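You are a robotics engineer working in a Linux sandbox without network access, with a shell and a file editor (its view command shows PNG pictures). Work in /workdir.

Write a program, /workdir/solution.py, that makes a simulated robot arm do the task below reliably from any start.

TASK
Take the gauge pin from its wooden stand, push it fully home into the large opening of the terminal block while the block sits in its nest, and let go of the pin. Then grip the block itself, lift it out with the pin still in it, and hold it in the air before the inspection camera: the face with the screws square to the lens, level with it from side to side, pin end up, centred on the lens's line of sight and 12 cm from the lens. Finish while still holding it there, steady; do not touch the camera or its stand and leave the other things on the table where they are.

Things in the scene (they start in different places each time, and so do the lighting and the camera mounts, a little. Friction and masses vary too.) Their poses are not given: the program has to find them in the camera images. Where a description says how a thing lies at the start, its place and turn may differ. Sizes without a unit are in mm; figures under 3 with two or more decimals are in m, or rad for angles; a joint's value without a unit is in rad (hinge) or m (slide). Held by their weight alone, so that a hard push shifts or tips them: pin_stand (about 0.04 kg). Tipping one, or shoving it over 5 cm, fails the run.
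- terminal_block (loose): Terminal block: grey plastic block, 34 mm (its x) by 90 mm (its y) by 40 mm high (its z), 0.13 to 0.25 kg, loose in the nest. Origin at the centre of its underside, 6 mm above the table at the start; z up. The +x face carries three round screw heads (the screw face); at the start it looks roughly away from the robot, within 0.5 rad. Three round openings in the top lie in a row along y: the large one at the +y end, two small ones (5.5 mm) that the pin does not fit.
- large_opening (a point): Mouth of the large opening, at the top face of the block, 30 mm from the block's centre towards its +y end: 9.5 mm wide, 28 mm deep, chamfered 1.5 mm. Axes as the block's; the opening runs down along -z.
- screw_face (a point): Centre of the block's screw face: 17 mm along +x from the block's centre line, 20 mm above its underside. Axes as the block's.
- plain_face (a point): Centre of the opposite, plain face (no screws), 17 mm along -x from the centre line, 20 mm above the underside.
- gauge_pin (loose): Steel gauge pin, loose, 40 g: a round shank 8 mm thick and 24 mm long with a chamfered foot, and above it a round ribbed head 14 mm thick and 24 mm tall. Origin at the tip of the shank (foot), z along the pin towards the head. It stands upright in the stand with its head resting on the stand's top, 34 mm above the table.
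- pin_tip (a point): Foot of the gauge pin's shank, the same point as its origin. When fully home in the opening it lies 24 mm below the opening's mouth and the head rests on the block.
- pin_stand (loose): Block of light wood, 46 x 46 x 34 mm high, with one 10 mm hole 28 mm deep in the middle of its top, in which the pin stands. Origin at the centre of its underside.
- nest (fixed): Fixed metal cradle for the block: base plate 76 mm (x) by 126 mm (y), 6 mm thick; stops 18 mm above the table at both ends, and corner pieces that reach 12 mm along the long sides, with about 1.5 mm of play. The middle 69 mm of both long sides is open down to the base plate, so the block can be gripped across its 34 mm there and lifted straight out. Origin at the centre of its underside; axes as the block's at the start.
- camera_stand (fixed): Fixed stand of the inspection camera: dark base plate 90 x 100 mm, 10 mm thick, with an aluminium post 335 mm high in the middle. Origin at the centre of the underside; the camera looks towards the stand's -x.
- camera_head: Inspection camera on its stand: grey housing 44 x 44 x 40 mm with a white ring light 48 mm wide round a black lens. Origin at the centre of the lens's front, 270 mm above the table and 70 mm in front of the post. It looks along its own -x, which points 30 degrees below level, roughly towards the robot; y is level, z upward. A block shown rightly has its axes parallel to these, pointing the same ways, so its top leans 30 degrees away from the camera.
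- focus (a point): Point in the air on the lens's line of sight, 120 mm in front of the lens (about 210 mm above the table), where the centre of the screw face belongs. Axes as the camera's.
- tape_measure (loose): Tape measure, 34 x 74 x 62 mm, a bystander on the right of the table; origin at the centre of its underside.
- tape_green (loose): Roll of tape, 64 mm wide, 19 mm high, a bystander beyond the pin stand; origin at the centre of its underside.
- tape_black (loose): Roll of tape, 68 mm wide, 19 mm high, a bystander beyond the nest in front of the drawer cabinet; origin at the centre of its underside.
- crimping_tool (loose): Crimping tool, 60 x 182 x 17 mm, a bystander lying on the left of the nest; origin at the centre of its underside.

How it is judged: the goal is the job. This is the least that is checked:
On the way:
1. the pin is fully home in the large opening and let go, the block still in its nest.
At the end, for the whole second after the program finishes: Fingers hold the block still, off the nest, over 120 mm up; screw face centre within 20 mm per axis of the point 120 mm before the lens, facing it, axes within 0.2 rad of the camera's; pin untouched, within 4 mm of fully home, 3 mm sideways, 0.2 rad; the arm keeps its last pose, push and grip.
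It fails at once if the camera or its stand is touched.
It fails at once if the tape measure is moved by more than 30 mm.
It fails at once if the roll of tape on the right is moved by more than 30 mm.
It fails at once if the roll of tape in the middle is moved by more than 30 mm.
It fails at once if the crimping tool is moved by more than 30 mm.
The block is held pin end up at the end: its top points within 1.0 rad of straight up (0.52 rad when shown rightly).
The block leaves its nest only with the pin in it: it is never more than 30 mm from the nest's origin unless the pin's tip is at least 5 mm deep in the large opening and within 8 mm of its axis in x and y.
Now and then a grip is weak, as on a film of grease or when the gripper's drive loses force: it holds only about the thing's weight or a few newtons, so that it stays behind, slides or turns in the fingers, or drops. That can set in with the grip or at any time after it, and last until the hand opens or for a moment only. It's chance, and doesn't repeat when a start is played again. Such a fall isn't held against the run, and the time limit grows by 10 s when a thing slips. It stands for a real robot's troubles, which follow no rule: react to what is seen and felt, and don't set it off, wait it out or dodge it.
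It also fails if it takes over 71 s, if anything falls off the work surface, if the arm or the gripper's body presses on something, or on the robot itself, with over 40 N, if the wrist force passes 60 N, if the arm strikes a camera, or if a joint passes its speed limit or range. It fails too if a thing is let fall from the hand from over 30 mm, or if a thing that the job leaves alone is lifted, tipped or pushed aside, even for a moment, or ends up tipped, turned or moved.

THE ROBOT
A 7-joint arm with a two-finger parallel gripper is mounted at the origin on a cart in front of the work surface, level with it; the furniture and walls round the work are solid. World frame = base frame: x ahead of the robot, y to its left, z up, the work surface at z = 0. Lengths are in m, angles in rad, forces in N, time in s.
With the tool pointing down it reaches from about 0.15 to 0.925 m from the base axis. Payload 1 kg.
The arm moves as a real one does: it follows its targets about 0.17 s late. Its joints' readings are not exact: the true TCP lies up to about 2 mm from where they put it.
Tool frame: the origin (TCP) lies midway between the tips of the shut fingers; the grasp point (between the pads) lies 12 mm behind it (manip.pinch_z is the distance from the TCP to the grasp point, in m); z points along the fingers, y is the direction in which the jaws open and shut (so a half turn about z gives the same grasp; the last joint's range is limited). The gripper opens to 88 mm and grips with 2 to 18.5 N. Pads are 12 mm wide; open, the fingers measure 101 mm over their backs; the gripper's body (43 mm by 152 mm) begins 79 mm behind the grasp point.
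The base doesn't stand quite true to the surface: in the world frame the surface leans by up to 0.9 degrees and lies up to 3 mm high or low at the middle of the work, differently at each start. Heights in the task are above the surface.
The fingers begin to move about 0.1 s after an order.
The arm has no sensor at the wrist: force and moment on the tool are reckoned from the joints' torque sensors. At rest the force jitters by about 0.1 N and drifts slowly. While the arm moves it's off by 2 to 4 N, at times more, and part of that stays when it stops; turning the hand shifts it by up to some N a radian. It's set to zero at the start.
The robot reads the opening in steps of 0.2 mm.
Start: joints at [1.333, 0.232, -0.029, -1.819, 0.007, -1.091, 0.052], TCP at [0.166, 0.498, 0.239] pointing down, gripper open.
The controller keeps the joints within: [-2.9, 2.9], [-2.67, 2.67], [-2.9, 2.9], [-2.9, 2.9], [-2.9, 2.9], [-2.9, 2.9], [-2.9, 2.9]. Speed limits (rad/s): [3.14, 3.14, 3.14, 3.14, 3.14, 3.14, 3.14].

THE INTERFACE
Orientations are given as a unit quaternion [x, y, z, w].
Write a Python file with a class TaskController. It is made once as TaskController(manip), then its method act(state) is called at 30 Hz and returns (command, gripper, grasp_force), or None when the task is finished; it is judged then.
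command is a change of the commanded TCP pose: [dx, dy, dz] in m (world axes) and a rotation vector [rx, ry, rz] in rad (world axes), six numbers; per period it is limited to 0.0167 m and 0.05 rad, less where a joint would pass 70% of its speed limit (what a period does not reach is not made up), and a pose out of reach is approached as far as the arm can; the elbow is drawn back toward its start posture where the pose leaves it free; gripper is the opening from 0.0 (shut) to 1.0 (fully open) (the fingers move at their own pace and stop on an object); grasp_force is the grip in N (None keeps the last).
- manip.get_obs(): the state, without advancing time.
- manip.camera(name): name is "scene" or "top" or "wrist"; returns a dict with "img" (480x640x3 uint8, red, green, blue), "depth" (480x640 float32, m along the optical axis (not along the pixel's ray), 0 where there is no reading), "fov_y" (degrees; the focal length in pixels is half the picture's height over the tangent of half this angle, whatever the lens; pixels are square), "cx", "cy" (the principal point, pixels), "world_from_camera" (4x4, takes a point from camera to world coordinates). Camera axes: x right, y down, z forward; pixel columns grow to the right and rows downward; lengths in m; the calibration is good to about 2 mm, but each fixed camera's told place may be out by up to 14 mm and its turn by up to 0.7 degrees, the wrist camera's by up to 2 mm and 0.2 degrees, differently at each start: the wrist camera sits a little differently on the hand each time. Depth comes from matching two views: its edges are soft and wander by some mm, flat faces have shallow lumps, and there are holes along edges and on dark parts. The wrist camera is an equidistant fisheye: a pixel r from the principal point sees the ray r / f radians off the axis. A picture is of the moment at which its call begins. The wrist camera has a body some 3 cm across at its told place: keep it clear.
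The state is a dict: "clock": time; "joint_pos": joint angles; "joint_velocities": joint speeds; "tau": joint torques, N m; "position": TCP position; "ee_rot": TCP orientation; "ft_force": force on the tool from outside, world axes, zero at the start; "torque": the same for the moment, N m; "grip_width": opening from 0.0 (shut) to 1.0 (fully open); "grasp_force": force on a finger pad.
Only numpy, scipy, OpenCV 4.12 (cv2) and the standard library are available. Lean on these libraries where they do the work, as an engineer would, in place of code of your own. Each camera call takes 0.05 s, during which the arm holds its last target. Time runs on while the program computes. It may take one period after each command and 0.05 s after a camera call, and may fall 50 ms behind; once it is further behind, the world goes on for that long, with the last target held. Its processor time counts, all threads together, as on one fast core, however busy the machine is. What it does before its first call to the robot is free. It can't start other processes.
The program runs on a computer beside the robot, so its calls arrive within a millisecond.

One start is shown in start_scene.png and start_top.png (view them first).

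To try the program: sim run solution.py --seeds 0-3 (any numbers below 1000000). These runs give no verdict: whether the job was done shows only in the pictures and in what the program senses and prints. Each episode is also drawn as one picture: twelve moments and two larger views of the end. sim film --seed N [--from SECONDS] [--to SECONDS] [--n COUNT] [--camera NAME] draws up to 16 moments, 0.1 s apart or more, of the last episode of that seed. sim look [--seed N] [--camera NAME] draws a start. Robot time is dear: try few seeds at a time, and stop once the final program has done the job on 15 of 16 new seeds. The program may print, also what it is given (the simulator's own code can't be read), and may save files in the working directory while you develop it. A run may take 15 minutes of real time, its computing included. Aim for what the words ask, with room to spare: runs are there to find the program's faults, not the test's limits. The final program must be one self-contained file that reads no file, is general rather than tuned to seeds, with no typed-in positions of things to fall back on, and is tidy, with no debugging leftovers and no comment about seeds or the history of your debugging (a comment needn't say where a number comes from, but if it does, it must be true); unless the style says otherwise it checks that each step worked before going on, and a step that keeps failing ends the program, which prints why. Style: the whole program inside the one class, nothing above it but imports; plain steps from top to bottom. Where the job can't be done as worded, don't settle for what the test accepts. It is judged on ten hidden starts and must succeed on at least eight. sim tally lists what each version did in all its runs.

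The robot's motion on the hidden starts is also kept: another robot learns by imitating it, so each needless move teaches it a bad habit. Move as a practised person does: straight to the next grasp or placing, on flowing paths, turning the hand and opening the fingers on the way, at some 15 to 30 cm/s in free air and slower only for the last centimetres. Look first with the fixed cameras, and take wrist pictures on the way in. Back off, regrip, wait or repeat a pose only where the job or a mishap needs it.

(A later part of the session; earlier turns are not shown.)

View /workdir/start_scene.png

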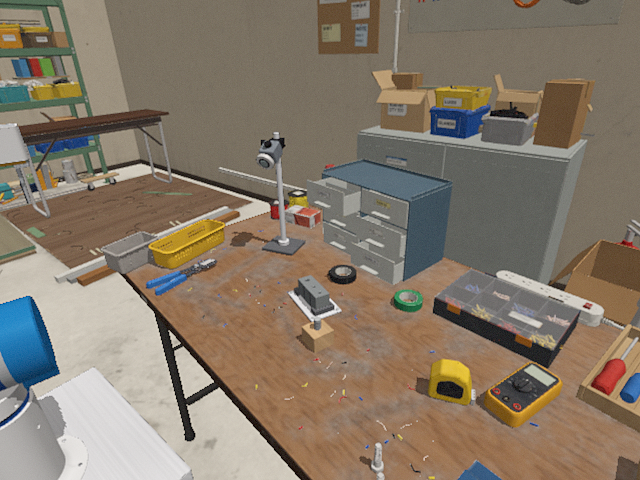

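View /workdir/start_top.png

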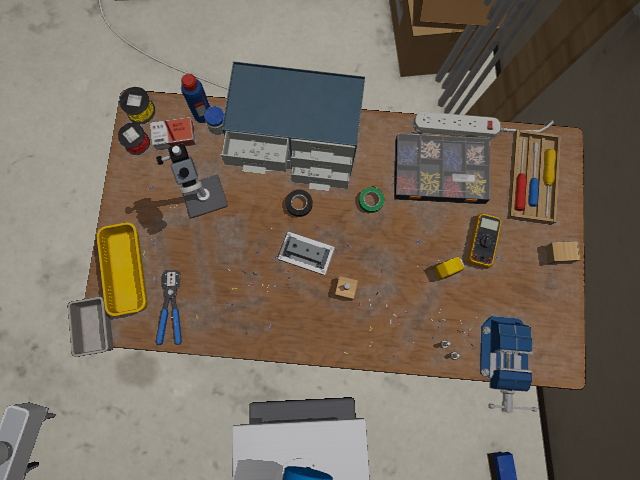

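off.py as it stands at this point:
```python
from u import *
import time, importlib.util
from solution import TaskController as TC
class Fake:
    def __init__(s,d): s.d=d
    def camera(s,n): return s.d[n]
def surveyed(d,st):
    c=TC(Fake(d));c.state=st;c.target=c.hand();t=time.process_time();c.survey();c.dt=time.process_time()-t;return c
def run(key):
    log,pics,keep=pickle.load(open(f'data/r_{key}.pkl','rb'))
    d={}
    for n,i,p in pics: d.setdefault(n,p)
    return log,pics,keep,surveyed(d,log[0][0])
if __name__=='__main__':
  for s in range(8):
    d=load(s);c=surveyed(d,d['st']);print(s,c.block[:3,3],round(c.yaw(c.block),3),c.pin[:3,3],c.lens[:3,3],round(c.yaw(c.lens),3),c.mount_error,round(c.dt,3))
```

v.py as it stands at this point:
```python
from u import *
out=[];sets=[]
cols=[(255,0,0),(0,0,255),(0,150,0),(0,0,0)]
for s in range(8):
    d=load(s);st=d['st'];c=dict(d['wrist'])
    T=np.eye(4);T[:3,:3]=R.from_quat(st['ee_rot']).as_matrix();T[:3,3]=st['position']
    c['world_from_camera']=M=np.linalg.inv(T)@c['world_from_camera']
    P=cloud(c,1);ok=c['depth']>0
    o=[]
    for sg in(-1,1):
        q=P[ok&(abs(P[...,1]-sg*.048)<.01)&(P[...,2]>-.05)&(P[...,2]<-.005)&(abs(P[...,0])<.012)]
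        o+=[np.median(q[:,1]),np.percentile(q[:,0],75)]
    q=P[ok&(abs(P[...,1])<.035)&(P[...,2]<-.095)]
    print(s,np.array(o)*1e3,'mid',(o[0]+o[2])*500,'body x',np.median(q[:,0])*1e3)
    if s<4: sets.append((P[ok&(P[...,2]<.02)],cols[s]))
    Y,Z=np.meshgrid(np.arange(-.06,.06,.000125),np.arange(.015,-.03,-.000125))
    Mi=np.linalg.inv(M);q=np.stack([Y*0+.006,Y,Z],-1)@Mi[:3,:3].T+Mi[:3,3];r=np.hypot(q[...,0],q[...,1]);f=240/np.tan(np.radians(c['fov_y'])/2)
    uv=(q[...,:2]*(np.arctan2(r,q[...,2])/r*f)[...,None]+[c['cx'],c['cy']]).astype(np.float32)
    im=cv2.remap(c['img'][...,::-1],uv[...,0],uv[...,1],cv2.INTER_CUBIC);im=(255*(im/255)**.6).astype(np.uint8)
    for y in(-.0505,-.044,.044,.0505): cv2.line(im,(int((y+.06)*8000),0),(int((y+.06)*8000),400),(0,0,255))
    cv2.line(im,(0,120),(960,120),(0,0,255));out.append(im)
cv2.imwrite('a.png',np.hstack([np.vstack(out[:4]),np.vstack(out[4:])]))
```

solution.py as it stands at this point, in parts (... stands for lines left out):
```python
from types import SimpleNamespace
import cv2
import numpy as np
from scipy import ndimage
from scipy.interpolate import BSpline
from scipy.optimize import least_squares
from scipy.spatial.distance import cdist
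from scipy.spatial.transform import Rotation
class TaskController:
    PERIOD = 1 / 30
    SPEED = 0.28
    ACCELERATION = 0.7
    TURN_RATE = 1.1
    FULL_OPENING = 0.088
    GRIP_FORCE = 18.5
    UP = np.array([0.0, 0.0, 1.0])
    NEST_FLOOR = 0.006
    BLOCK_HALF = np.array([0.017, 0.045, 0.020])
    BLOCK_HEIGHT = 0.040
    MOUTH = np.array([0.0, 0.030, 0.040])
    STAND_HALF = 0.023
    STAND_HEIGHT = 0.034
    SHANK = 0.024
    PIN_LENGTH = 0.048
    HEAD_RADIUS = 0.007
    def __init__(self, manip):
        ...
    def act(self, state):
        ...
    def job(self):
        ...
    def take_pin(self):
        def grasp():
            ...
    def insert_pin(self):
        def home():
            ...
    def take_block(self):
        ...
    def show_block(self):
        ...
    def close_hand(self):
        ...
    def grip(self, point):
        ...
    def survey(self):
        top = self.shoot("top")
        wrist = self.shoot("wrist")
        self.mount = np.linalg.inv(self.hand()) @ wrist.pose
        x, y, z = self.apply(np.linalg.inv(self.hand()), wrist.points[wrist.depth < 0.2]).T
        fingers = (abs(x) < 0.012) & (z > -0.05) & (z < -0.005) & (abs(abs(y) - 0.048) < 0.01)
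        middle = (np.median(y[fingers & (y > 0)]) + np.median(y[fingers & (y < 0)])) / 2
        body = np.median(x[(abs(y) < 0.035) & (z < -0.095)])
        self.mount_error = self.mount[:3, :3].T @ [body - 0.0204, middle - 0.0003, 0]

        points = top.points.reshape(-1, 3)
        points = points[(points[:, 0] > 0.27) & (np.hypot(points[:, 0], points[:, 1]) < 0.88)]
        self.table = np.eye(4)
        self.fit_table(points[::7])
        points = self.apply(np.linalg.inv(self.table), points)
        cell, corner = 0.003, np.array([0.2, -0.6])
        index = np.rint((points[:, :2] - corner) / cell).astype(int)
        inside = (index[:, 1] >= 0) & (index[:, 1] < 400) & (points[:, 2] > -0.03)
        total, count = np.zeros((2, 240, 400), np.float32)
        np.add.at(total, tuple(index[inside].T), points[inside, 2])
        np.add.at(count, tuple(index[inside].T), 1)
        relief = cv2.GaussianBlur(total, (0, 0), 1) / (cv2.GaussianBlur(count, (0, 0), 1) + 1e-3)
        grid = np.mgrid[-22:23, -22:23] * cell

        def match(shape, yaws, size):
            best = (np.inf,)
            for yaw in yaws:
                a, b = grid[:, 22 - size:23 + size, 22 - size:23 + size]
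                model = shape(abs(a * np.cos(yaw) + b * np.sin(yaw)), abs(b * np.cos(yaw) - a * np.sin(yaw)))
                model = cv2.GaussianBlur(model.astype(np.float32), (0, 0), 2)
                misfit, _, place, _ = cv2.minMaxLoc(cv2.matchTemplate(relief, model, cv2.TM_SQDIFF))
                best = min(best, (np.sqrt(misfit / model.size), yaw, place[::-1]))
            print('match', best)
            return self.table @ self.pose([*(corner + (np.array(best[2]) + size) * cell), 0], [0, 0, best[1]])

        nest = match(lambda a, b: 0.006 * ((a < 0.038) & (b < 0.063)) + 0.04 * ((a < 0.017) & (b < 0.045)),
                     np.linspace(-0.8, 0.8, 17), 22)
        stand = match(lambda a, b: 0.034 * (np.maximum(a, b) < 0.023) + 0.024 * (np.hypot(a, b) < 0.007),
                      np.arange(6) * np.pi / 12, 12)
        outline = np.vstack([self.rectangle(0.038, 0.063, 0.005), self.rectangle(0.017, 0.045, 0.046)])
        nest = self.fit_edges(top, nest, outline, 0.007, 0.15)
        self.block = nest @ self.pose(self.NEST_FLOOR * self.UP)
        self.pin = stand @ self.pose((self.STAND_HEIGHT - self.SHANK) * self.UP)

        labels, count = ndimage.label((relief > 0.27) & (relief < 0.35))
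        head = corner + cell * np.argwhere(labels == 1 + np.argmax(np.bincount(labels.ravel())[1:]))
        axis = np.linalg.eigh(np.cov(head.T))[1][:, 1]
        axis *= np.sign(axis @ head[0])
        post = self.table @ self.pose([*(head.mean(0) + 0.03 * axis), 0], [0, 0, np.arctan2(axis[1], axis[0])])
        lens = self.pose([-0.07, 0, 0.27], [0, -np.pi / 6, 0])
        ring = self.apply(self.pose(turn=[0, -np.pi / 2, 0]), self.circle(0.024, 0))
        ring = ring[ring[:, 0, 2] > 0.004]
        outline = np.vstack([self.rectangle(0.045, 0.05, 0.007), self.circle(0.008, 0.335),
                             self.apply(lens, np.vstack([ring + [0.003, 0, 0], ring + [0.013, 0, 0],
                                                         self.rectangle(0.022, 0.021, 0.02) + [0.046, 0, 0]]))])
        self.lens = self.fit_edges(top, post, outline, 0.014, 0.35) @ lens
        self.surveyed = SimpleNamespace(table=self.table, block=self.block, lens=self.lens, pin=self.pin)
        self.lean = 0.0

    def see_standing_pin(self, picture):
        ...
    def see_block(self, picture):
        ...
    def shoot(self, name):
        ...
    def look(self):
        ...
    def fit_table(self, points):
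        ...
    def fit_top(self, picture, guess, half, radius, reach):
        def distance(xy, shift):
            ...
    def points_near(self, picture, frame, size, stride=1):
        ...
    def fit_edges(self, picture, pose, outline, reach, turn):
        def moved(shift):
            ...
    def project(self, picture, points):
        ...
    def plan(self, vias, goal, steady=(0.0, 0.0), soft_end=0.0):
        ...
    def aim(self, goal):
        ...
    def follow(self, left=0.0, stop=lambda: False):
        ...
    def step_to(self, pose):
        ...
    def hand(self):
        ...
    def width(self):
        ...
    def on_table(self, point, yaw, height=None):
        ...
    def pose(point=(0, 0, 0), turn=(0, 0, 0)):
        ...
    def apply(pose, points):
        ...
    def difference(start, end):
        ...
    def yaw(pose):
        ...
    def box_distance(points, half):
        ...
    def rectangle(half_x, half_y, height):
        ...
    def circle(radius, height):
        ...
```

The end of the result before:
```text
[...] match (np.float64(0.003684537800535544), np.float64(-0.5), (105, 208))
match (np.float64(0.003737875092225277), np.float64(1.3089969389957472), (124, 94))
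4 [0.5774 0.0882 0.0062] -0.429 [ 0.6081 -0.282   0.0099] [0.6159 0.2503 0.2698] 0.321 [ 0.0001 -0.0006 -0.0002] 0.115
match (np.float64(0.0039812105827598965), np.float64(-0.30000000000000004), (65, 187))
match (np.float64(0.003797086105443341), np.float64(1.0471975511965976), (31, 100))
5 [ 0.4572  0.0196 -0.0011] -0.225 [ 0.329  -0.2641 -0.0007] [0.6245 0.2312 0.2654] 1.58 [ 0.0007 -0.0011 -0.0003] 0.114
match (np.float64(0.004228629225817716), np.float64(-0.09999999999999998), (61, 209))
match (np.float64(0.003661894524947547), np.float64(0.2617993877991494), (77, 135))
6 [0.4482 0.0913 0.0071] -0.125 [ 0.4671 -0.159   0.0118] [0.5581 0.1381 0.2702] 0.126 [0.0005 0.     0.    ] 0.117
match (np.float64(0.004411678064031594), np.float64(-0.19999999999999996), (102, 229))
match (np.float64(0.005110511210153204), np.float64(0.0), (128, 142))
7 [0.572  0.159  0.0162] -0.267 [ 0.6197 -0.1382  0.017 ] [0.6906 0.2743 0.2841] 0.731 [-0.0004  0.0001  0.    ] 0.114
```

```bash
cd /workdir; python3 - <<'E'
s=open('solution.py').read()
s=s.replace('''        labels, count = ndimage.label((relief > 0.27) & (relief < 0.35))
        head = corner + cell * np.argwhere(labels == 1 + np.argmax(np.bincount(labels.ravel())[1:]))
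''','''        points = self.apply(np.linalg.inv(self.table), top.points)
        x, y, z = points.transpose(2, 0, 1)
        labels, count = ndimage.label((z > 0.27) & (z < 0.35) & (x > 0.3) & (np.hypot(x, y) < 0.88))
        head = points[labels == 1 + np.argmax(np.bincount(labels.ravel())[1:])][:, :2]
''').replace("            print('match', best)\n","").replace("outline, 0.007, 0.15","outline, 0.01, 0.2")
open('solution.py','w').write(s)
E
cat > v.py <<'E'
from off import *
def overlay(c,top):
    pic=c.shoot('top');im=cv2.resize(top['img'][...,::-1],None,fx=2,fy=2,interpolation=cv2.INTER_CUBIC);S=c.surveyed
    for T,M in((S.block,np.vstack([c.rectangle(.017,.045,.04),c.rectangle(.038,.063,0)])),(S.pin,c.circle(.007,.048)),(S.lens,c.rectangle(.022,.021,.02)+[.046,0,0])):
        for p in c.project(pic,c.apply(T,M[::2,0])): cv2.circle(im,tuple((p*2+1).astype(int)),1,(0,0,255),-1)
    return im[240:740,220:860]
if __name__=='__main__':
  o=[]
  for s in range(8):
    d=load(s);c=surveyed(d,d['st']);print(s,c.block[:3,3],round(c.yaw(c.block),3),c.lens[:3,3],round(c.yaw(c.lens),3),c.dt);o.append(overlay(c,d['top']))
  o.append(o[0]*0);cv2.imwrite('a.png',np.vstack([np.hstack(o[i:i+3]) for i in(0,3,6)]))
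E
cp v.py ov.py; OMP_NUM_THREADS=1 python3 v.py; cat solution.py devtail.py > dev.py; sim run dev.py --seeds 2-3
```

View /workdir/a.png

```text
0 [0.5263 0.0755 0.0149] -0.497 [0.6498 0.2759 0.2808] 0.18 0.13603968500000002
1 [0.586  0.0868 0.0018] 0.441 [0.5588 0.3094 0.2685] 0.107 0.12952597600000004
2 [0.5889 0.0407 0.0149] -0.412 [0.6226 0.2764 0.283 ] 0.088 0.12745732600000004
3 [ 0.5131 -0.0584  0.0177] 0.08 [0.6152 0.2262 0.2822] 0.149 0.11951170199999994
4 [0.5773 0.0879 0.0062] -0.423 [0.5727 0.2327 0.2703] 0.312 0.11772833100000013
5 [ 0.4576  0.02   -0.0011] -0.225 [0.5521 0.2366 0.2658] 0.018 0.11994946200000012
6 [0.4479 0.0912 0.0071] -0.12 [0.5314 0.1301 0.2704] 0.205 0.11826831099999979
7 [0.5714 0.157  0.0161] -0.261 [0.6253 0.2484 0.2825] 0.469 0.123166165
seed 2: ran (12.22 s, 0.07 s of it while the program computed)
  peaks (forces smoothed over 0.04 s; joint_speed as a share of its limit): {'wrist_N': 5.7, 'joint_speed': 0.29}
  printed:
    KEY 284613 t 10.7667
seed 3: ran (12.68 s, 0.07 s of it while the program computed)
  peaks (forces smoothed over 0.04 s; joint_speed as a share of its limit): {'wrist_N': 7.31, 'joint_speed': 0.4}
  printed:
    KEY 280852 t 11.2333
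seed 2 drawn, picture: /workdir/pics/film_11_2.png
seed 3 drawn, picture: /workdir/pics/film_11_3.png
2 run
```

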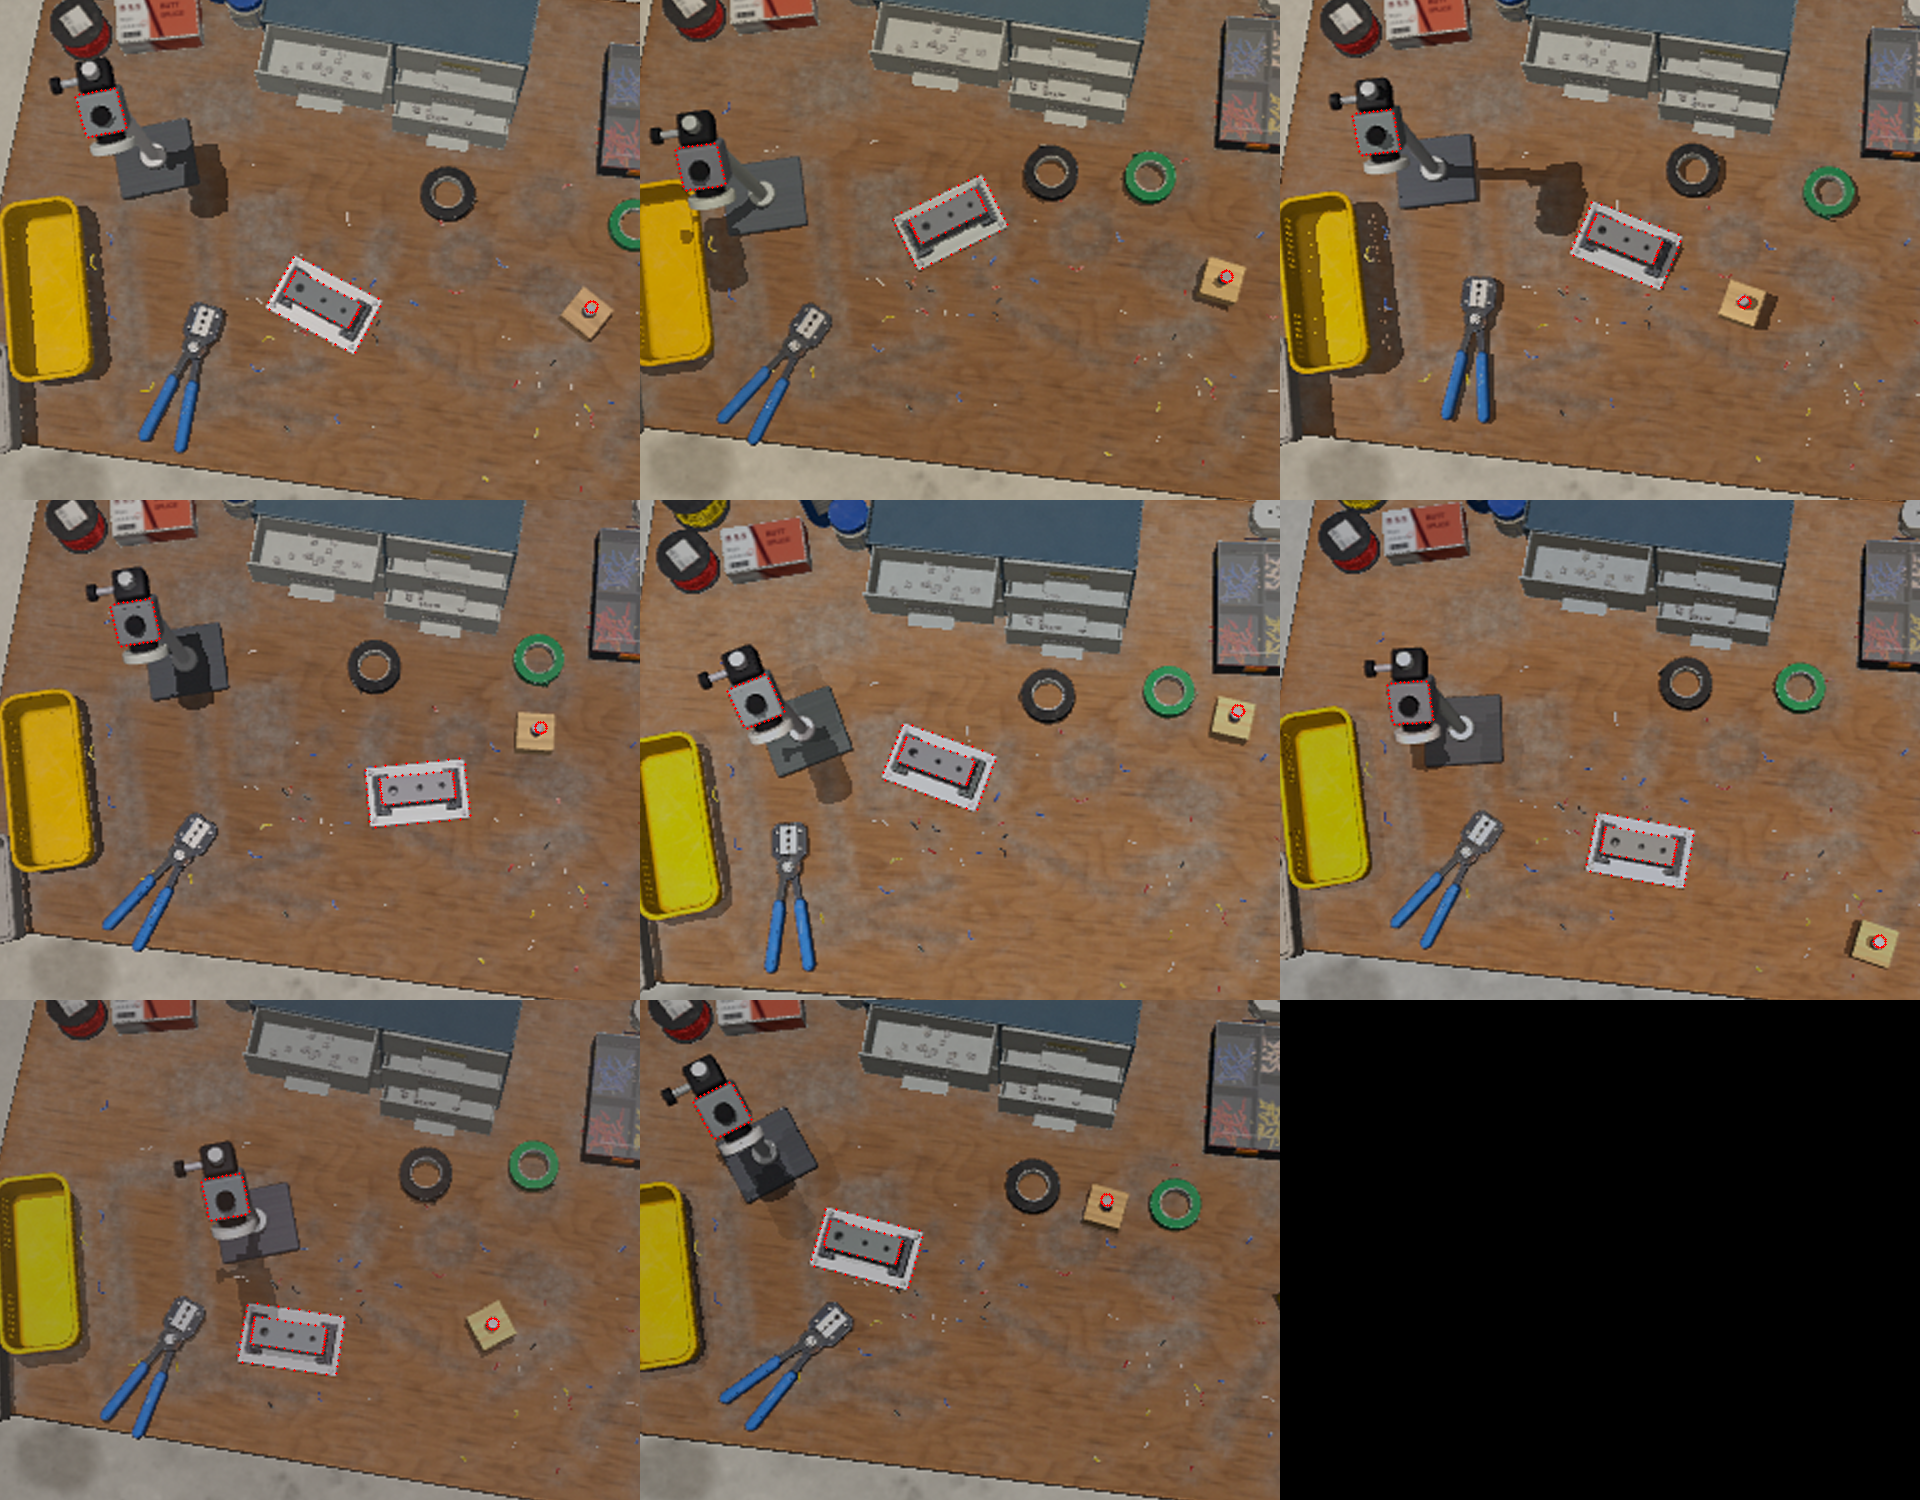

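View /workdir/pics/film_11_3.png

```bash
cd /workdir; cat > show.py <<'E'
from off import *
import sys
def sheet(ims,n=3):
    ims=ims+[ims[0]*0]*(-len(ims)%n);return np.vstack([np.hstack(ims[i:i+n]) for i in range(0,len(ims),n)])
def trace(log,a=0,b=99,step=3):
    for st,T,w,ph,dt in log[::step]:
        if a<=st['clock']<=b: print('%.2f'%st['clock'],(T[:3,3]*1e3).round(1),((st['position']-T[:3,3])*1e3).round(1),st['ft_force'].round(1),round(w*1e3),round(st['grip_width']*88,1),round(st['grasp_force'],1),ph)
if __name__=='__main__':
    log,pics,keep,c=run(sys.argv[1])
    ims=[]
    for n,i,p in pics[2:]:
        if n=='wrist':
            im=p['img'][40:440,130:610,::-1].copy();cv2.putText(im,'%.2f %s'%(log[min(i,len(log)-1)][0]['clock'],log[i-1][3]),(5,15),0,.5,(0,255,255));ims.append(im)
    cv2.imwrite('a.png',sheet(ims[-20:],4))
    if len(sys.argv)>2: trace(log,float(sys.argv[2]),float(sys.argv[3]),int(sys.argv[4]))
    print('cpu',[round(l[4],3) for l in log if l[4]>.015])
E
python3 show.py 280852 3.5 12 3
```

View /workdir/a.png

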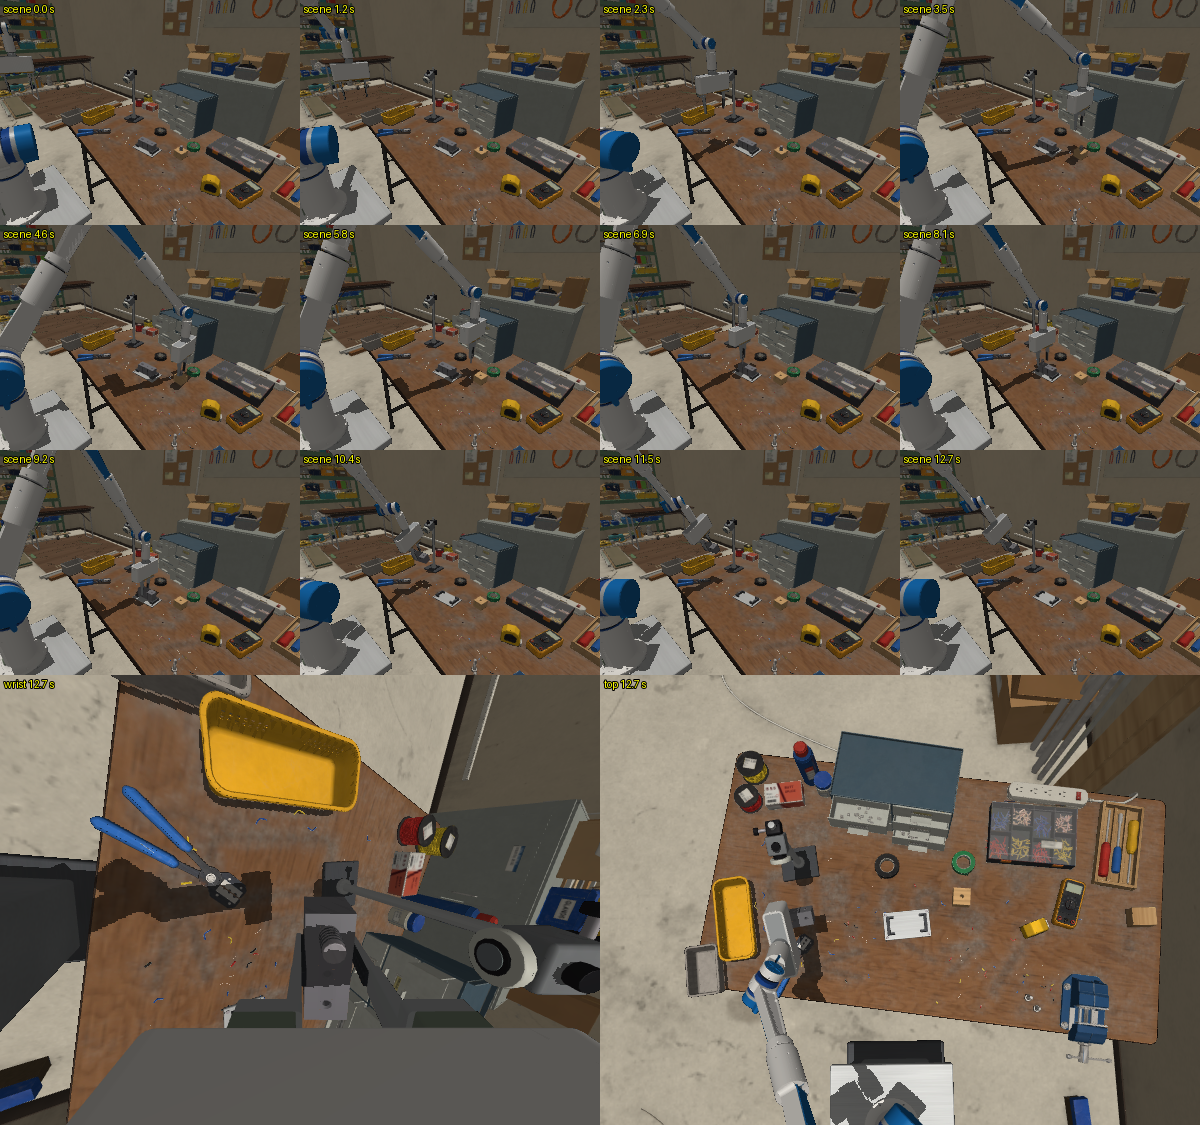

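```text
3.52 [ 582.6 -205.5  124.9] [-16.7  23.8  24. ] [-0.2 -0.2 -0.8] 42 42.1 0.0 take_pin/follow
3.67 [ 583.6 -205.   107.6] [-6.2  3.4 24.3] [-1.5 -1.  -1.5] 42 42.1 0.0 take_pin/follow
3.77 [ 584.1 -199.3   85.4] [-3.  -6.5 35.8] [-0.7  0.3 -0.7] 42 42.1 0.0 take_pin/follow
3.87 [ 584.3 -196.7   70.3] [ 0.2 -7.2 35.2] [-0.9 -0.3 -1. ] 42 42.1 0.0 take_pin/follow
3.97 [ 584.3 -195.8   60.9] [ 0.2 -3.5 25.7] [-0.2  1.  -1. ] 42 42.1 0.0 take_pin/follow
4.07 [ 584.4 -195.5   55.7] [ 0.1 -0.9 16.4] [-1.  -0.3 -0.4] 42 42.1 0.0 take_pin/follow
4.17 [ 584.4 -195.5   51.1] [ 0.2  0.  11.6] [-0.5 -0.3 -0.4] 42 42.1 0.0 take_pin/follow
4.27 [ 584.4 -195.5   46.6] [ 0.4  0.2 10.2] [-0.4 -0.1 -0.5] 42 42.1 0.0 take_pin/follow
4.37 [ 584.4 -195.5   42.1] [0.5 0.2 9.7] [-1.3 -0.8 -0.1] 42 42.1 0.0 take_pin/follow
4.47 [ 584.4 -195.5   39.1] [0.4 0.2 8. ] [-1.6 -0.7  0.1] 42 42.1 0.0 take_pin/follow
4.57 [ 584.4 -195.5   39.1] [0.2 0.3 3.5] [-1.3 -0.7 -0.3] 0 42.1 0.0 take_pin/close_hand
4.67 [ 584.4 -195.5   39.1] [0.  0.4 1.2] [-1.1 -0.  -0.3] 0 42.1 0.0 take_pin/close_hand
4.77 [ 584.4 -195.5   39.1] [0.1 0.4 0.4] [-1.4  0.1 -0.1] 0 30.4 0.0 take_pin/close_hand
4.87 [ 584.4 -195.5   39.1] [-0.   0.4 -0.4] [-1.3  0.6  2.3] 0 13.4 19.0 take_pin/close_hand
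4.97 [ 584.4 -195.5   41.4] [ 0.   0.4 -2.7] [-1.6  0.4  0.9] 0 13.4 18.5 insert_pin/follow
5.07 [ 584.3 -195.5   50.8] [  0.1   0.5 -11.7] [-0.8  0.1 -0.7] 0 13.4 18.5 insert_pin/follow
5.17 [ 584.1 -195.6   67.1] [ -0.6   0.9 -24.1] [-0.5  0.4 -2.6] 0 13.4 18.5 insert_pin/follow
5.27 [ 583.8 -195.5   84.4] [ -1.4   1.  -31.4] [-0.9  0.7 -3.2] 0 13.4 18.5 insert_pin/follow
5.37 [ 580.9 -189.3   97.7] [  2.4  -5.7 -28.2] [-0.5 -0.5 -2. ] 0 13.4 18.5 insert_pin/follow
5.47 [ 573.7 -173.5  108.2] [  9.5 -20.7 -22.3] [ 0.2 -0.9 -1.5] 0 13.4 18.5 insert_pin/follow
5.62 [ 563.2 -150.   115.5] [ 16.1 -33.6 -11.9] [ 0.8 -1.3 -2.4] 0 13.4 18.5 insert_pin/follow
5.72 [ 551.9 -124.7  119.5] [ 20.1 -44.   -9.5] [ 1.1 -0.7 -1.5] 0 13.4 18.5 insert_pin/follow
5.82 [540.7 -99.5 121.5] [ 21.1 -46.9  -5.7] [ 0.6 -1.1 -1.2] 0 13.4 18.5 insert_pin/follow
5.97 [532.  -71.  116.1] [ 15.6 -42.3   4.9] [ 0.1 -0.9 -1.3] 0 13.4 18.5 insert_pin/follow
6.07 [524.3 -48.2 111.5] [ 15.9 -44.9   9. ] [ 0.1 -0.8 -0.8] 0 13.4 18.5 insert_pin/follow
6.22 [517.6 -31.6 107.1] [ 11.4 -29.1   7.9] [-0.7 -1.  -1.2] 0 13.4 18.5 insert_pin/follow
6.32 [512.8 -20.4 100.4] [ 10.6 -24.8  11.3] [ 0.3 -0.4 -1.3] 0 13.4 18.5 insert_pin/follow
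6.47 [511.6 -17.5  90.3] [ 3.7 -7.5 13.7] [-0.1 -0.  -1.1] 0 13.4 18.5 insert_pin/follow
6.57 [511.5 -17.2  81.8] [ 1.8 -2.1 17.1] [-0.7  0.2  0.1] 0 13.4 18.5 insert_pin/follow
6.67 [511.4 -17.   76.8] [ 1.1 -0.5 13.9] [-0.3 -0.1  0.3] 0 13.4 18.5 insert_pin/follow
6.77 [511.4 -16.9  72.3] [ 0.3  0.6 10.4] [-0.3 -0.2 -0.5] 0 13.4 18.5 insert_pin/follow
6.87 [511.5 -16.9  67.8] [0.2 0.8 9.3] [-1.3 -0.4 -1.1] 0 13.4 18.5 insert_pin/follow
6.97 [511.5 -16.9  63.3] [0.2 0.6 9.1] [-1.4 -0.1 -1.2] 0 13.4 18.5 insert_pin/follow
7.07 [511.6 -16.9  58.8] [0.1 0.4 9. ] [-1.1 -1.1 -0.5] 0 13.4 18.5 insert_pin/follow
7.17 [511.6 -16.8  54.3] [0.1 0.4 8.9] [-0.8 -1.1 -0.9] 0 13.4 18.5 insert_pin/follow
7.27 [511.6 -16.8  50.4] [0.1 0.4 8.3] [-0.7 -1.  -0.8] 0 13.4 18.5 insert_pin/follow
7.37 [511.7 -16.8  49.8] [0.1 0.4 4.6] [-0.8 -0.8 -1.3] 0 13.4 18.5 insert_pin
7.47 [511.7 -16.8  48.9] [0.1 0.4 2.7] [-1.1 -0.7 -1.6] 0 13.4 18.5 insert_pin
7.57 [511.7 -16.8  48. ] [0.2 0.4 2.3] [-1.3 -0.8  1.8] 0 13.4 18.5 insert_pin
7.67 [511.7 -16.8  48. ] [0.6 0.3 2.2] [-2.4 -0.3  5.8] 58 13.4 18.5 insert_pin
7.77 [511.7 -16.8  48. ] [1.1 0.4 1.5] [-0.6 -0.8 -1.2] 58 19.6 0.0 insert_pin
7.87 [511.7 -16.8  48. ] [0.3 0.5 0.4] [-0.3 -0.7 -1.2] 58 36.7 0.0 insert_pin
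8.02 [512.2 -21.4  47.3] [-0.3  5.   0.9] [-0.3 -0.6 -1.1] 58 56.5 0.0 take_block/follow
8.12 [513.1 -30.   40.6] [-1.2 12.5  7.4] [-0.6 -0.5 -1. ] 58 57.9 0.0 take_block/follow
8.22 [513.5 -33.9  29.6] [-1.2 11.  16.1] [-0.6 -0.3 -1.6] 58 58.0 0.0 take_block/follow
8.32 [513.6 -34.8  21.6] [-0.1  5.4 16.9] [-0.5 -0.8 -0.5] 58 58.0 0.0 take_block/follow
8.42 [513.6 -34.9  17.5] [ 0.4  1.6 11.9] [-0.4 -1.2 -1.3] 58 58.0 0.0 take_block/follow
8.52 [513.6 -34.9  17.5] [-0.1  0.5  4.6] [-0.7 -0.1 -1.9] 58 58.0 0.0 take_block/close_hand
8.62 [513.6 -34.9  17.5] [-0.2  0.5  1.2] [-0.4  0.2 -1.8] 0 58.0 0.0 take_block/close_hand
8.72 [513.6 -34.9  17.5] [0.2 0.6 0.7] [-0.6  0.3 -1.5] 0 51.6 0.0 take_block/close_hand
8.82 [513.6 -34.9  17.5] [0.2 0.6 0.6] [ 0.5  0.3 -1.7] 0 34.8 1.5 take_block/close_hand
8.92 [513.6 -34.9  18.3] [ 0.2  0.6 -0.2] [-1.5  0.8  1.3] 0 33.9 18.5 show_block/follow
9.02 [513.6 -34.9  25.3] [ 0.2  0.6 -7.2] [-2.2  1.1  3.4] 0 33.9 18.5 show_block/follow
9.12 [513.6 -34.9  38.5] [ -0.8   0.7 -19.4] [-0.3  0.3 -4.6] 0 33.9 18.5 show_block/follow
9.22 [513.6 -34.9  50.2] [ -2.2   0.8 -23.8] [-0.6 -0.2 -4.6] 0 33.9 18.5 show_block/follow
9.32 [513.5 -32.1  58.6] [ -1.4  -1.9 -19.9] [-1.   0.2 -4.3] 0 33.9 18.5 show_block/follow
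9.42 [513.1 -21.1  68.7] [  0.5 -12.4 -18.4] [-0.2 -1.  -4.3] 0 33.9 18.5 show_block/follow
9.57 [512.3  -3.   81. ] [  1.4 -23.8 -17.9] [ 0.1 -1.2 -4.1] 0 33.9 18.5 show_block/follow
9.67 [511.4  20.7  94.8] [  3.1 -37.3 -22.9] [ 0.2 -1.3 -4.1] 0 33.9 18.5 show_block/follow
9.77 [510.4  45.4 108.1] [  3.  -44.4 -24.5] [-0.1 -1.  -3.8] 0 33.9 18.5 show_block/follow
9.87 [509.4  70.3 120.8] [  3.3 -46.8 -23.9] [-0.5 -1.  -4. ] 0 33.9 18.5 show_block/follow
9.97 [508.4  95.4 133.1] [  3.4 -46.8 -23.1] [-0.9 -1.2 -3.3] 0 33.9 18.5 show_block/follow
10.07 [507.3 120.7 145.2] [  3.2 -47.2 -22.5] [-0.7 -0.3 -4.7] 0 33.9 18.5 show_block/follow
10.17 [506.3 145.6 156.9] [  2.9 -47.5 -21.9] [-0.4 -1.  -3.2] 0 33.9 18.5 show_block/follow
10.27 [505.4 167.8 167.1] [  2.5 -44.9 -20.1] [-0.3 -1.7 -4.1] 0 33.9 18.5 show_block/follow
10.37 [504.7 186.7 175.7] [  1.9 -39.9 -17.5] [-1.7 -0.7 -4.2] 0 33.9 18.5 show_block/follow
10.47 [504.  202.4 182.8] [  1.3 -33.8 -14.7] [-1.8 -0.9 -3.2] 0 33.9 18.5 show_block/follow
10.57 [503.5 214.7 188.3] [  0.2 -27.4 -12.4] [-0.8 -0.2 -3.9] 0 33.9 18.5 show_block/follow
10.67 [503.2 223.7 192.3] [ -1.  -21.  -10.2] [-0.2 -1.1 -4. ] 0 33.9 18.5 show_block/follow
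10.77 [503.  229.  194.7] [ -1.2 -13.8  -6.8] [-0.4 -1.  -3.7] 0 33.9 18.5 show_block/follow
10.87 [502.9 230.7 195.5] [-1.3 -6.6 -3.2] [-0.3 -0.7 -2.8] 0 33.9 18.5 show_block/follow
10.97 [502.9 230.7 195.5] [-0.8 -1.7 -0.2] [-0.7 -0.1 -3.3] 0 33.9 18.5 show_block
11.07 [502.9 230.7 195.5] [-0.4 -0.3  0.6] [-0.5 -0.6 -3.5] 0 33.9 18.5 show_block
11.17 [502.9 230.7 195.5] [-0.1 -0.2  0.5] [-0.5 -0.7 -3.6] 0 33.9 18.5 show_block
cpu [0.185, 0.017, 0.017, 0.026, 0.015, 0.026, 0.021, 0.018, 0.023]
```

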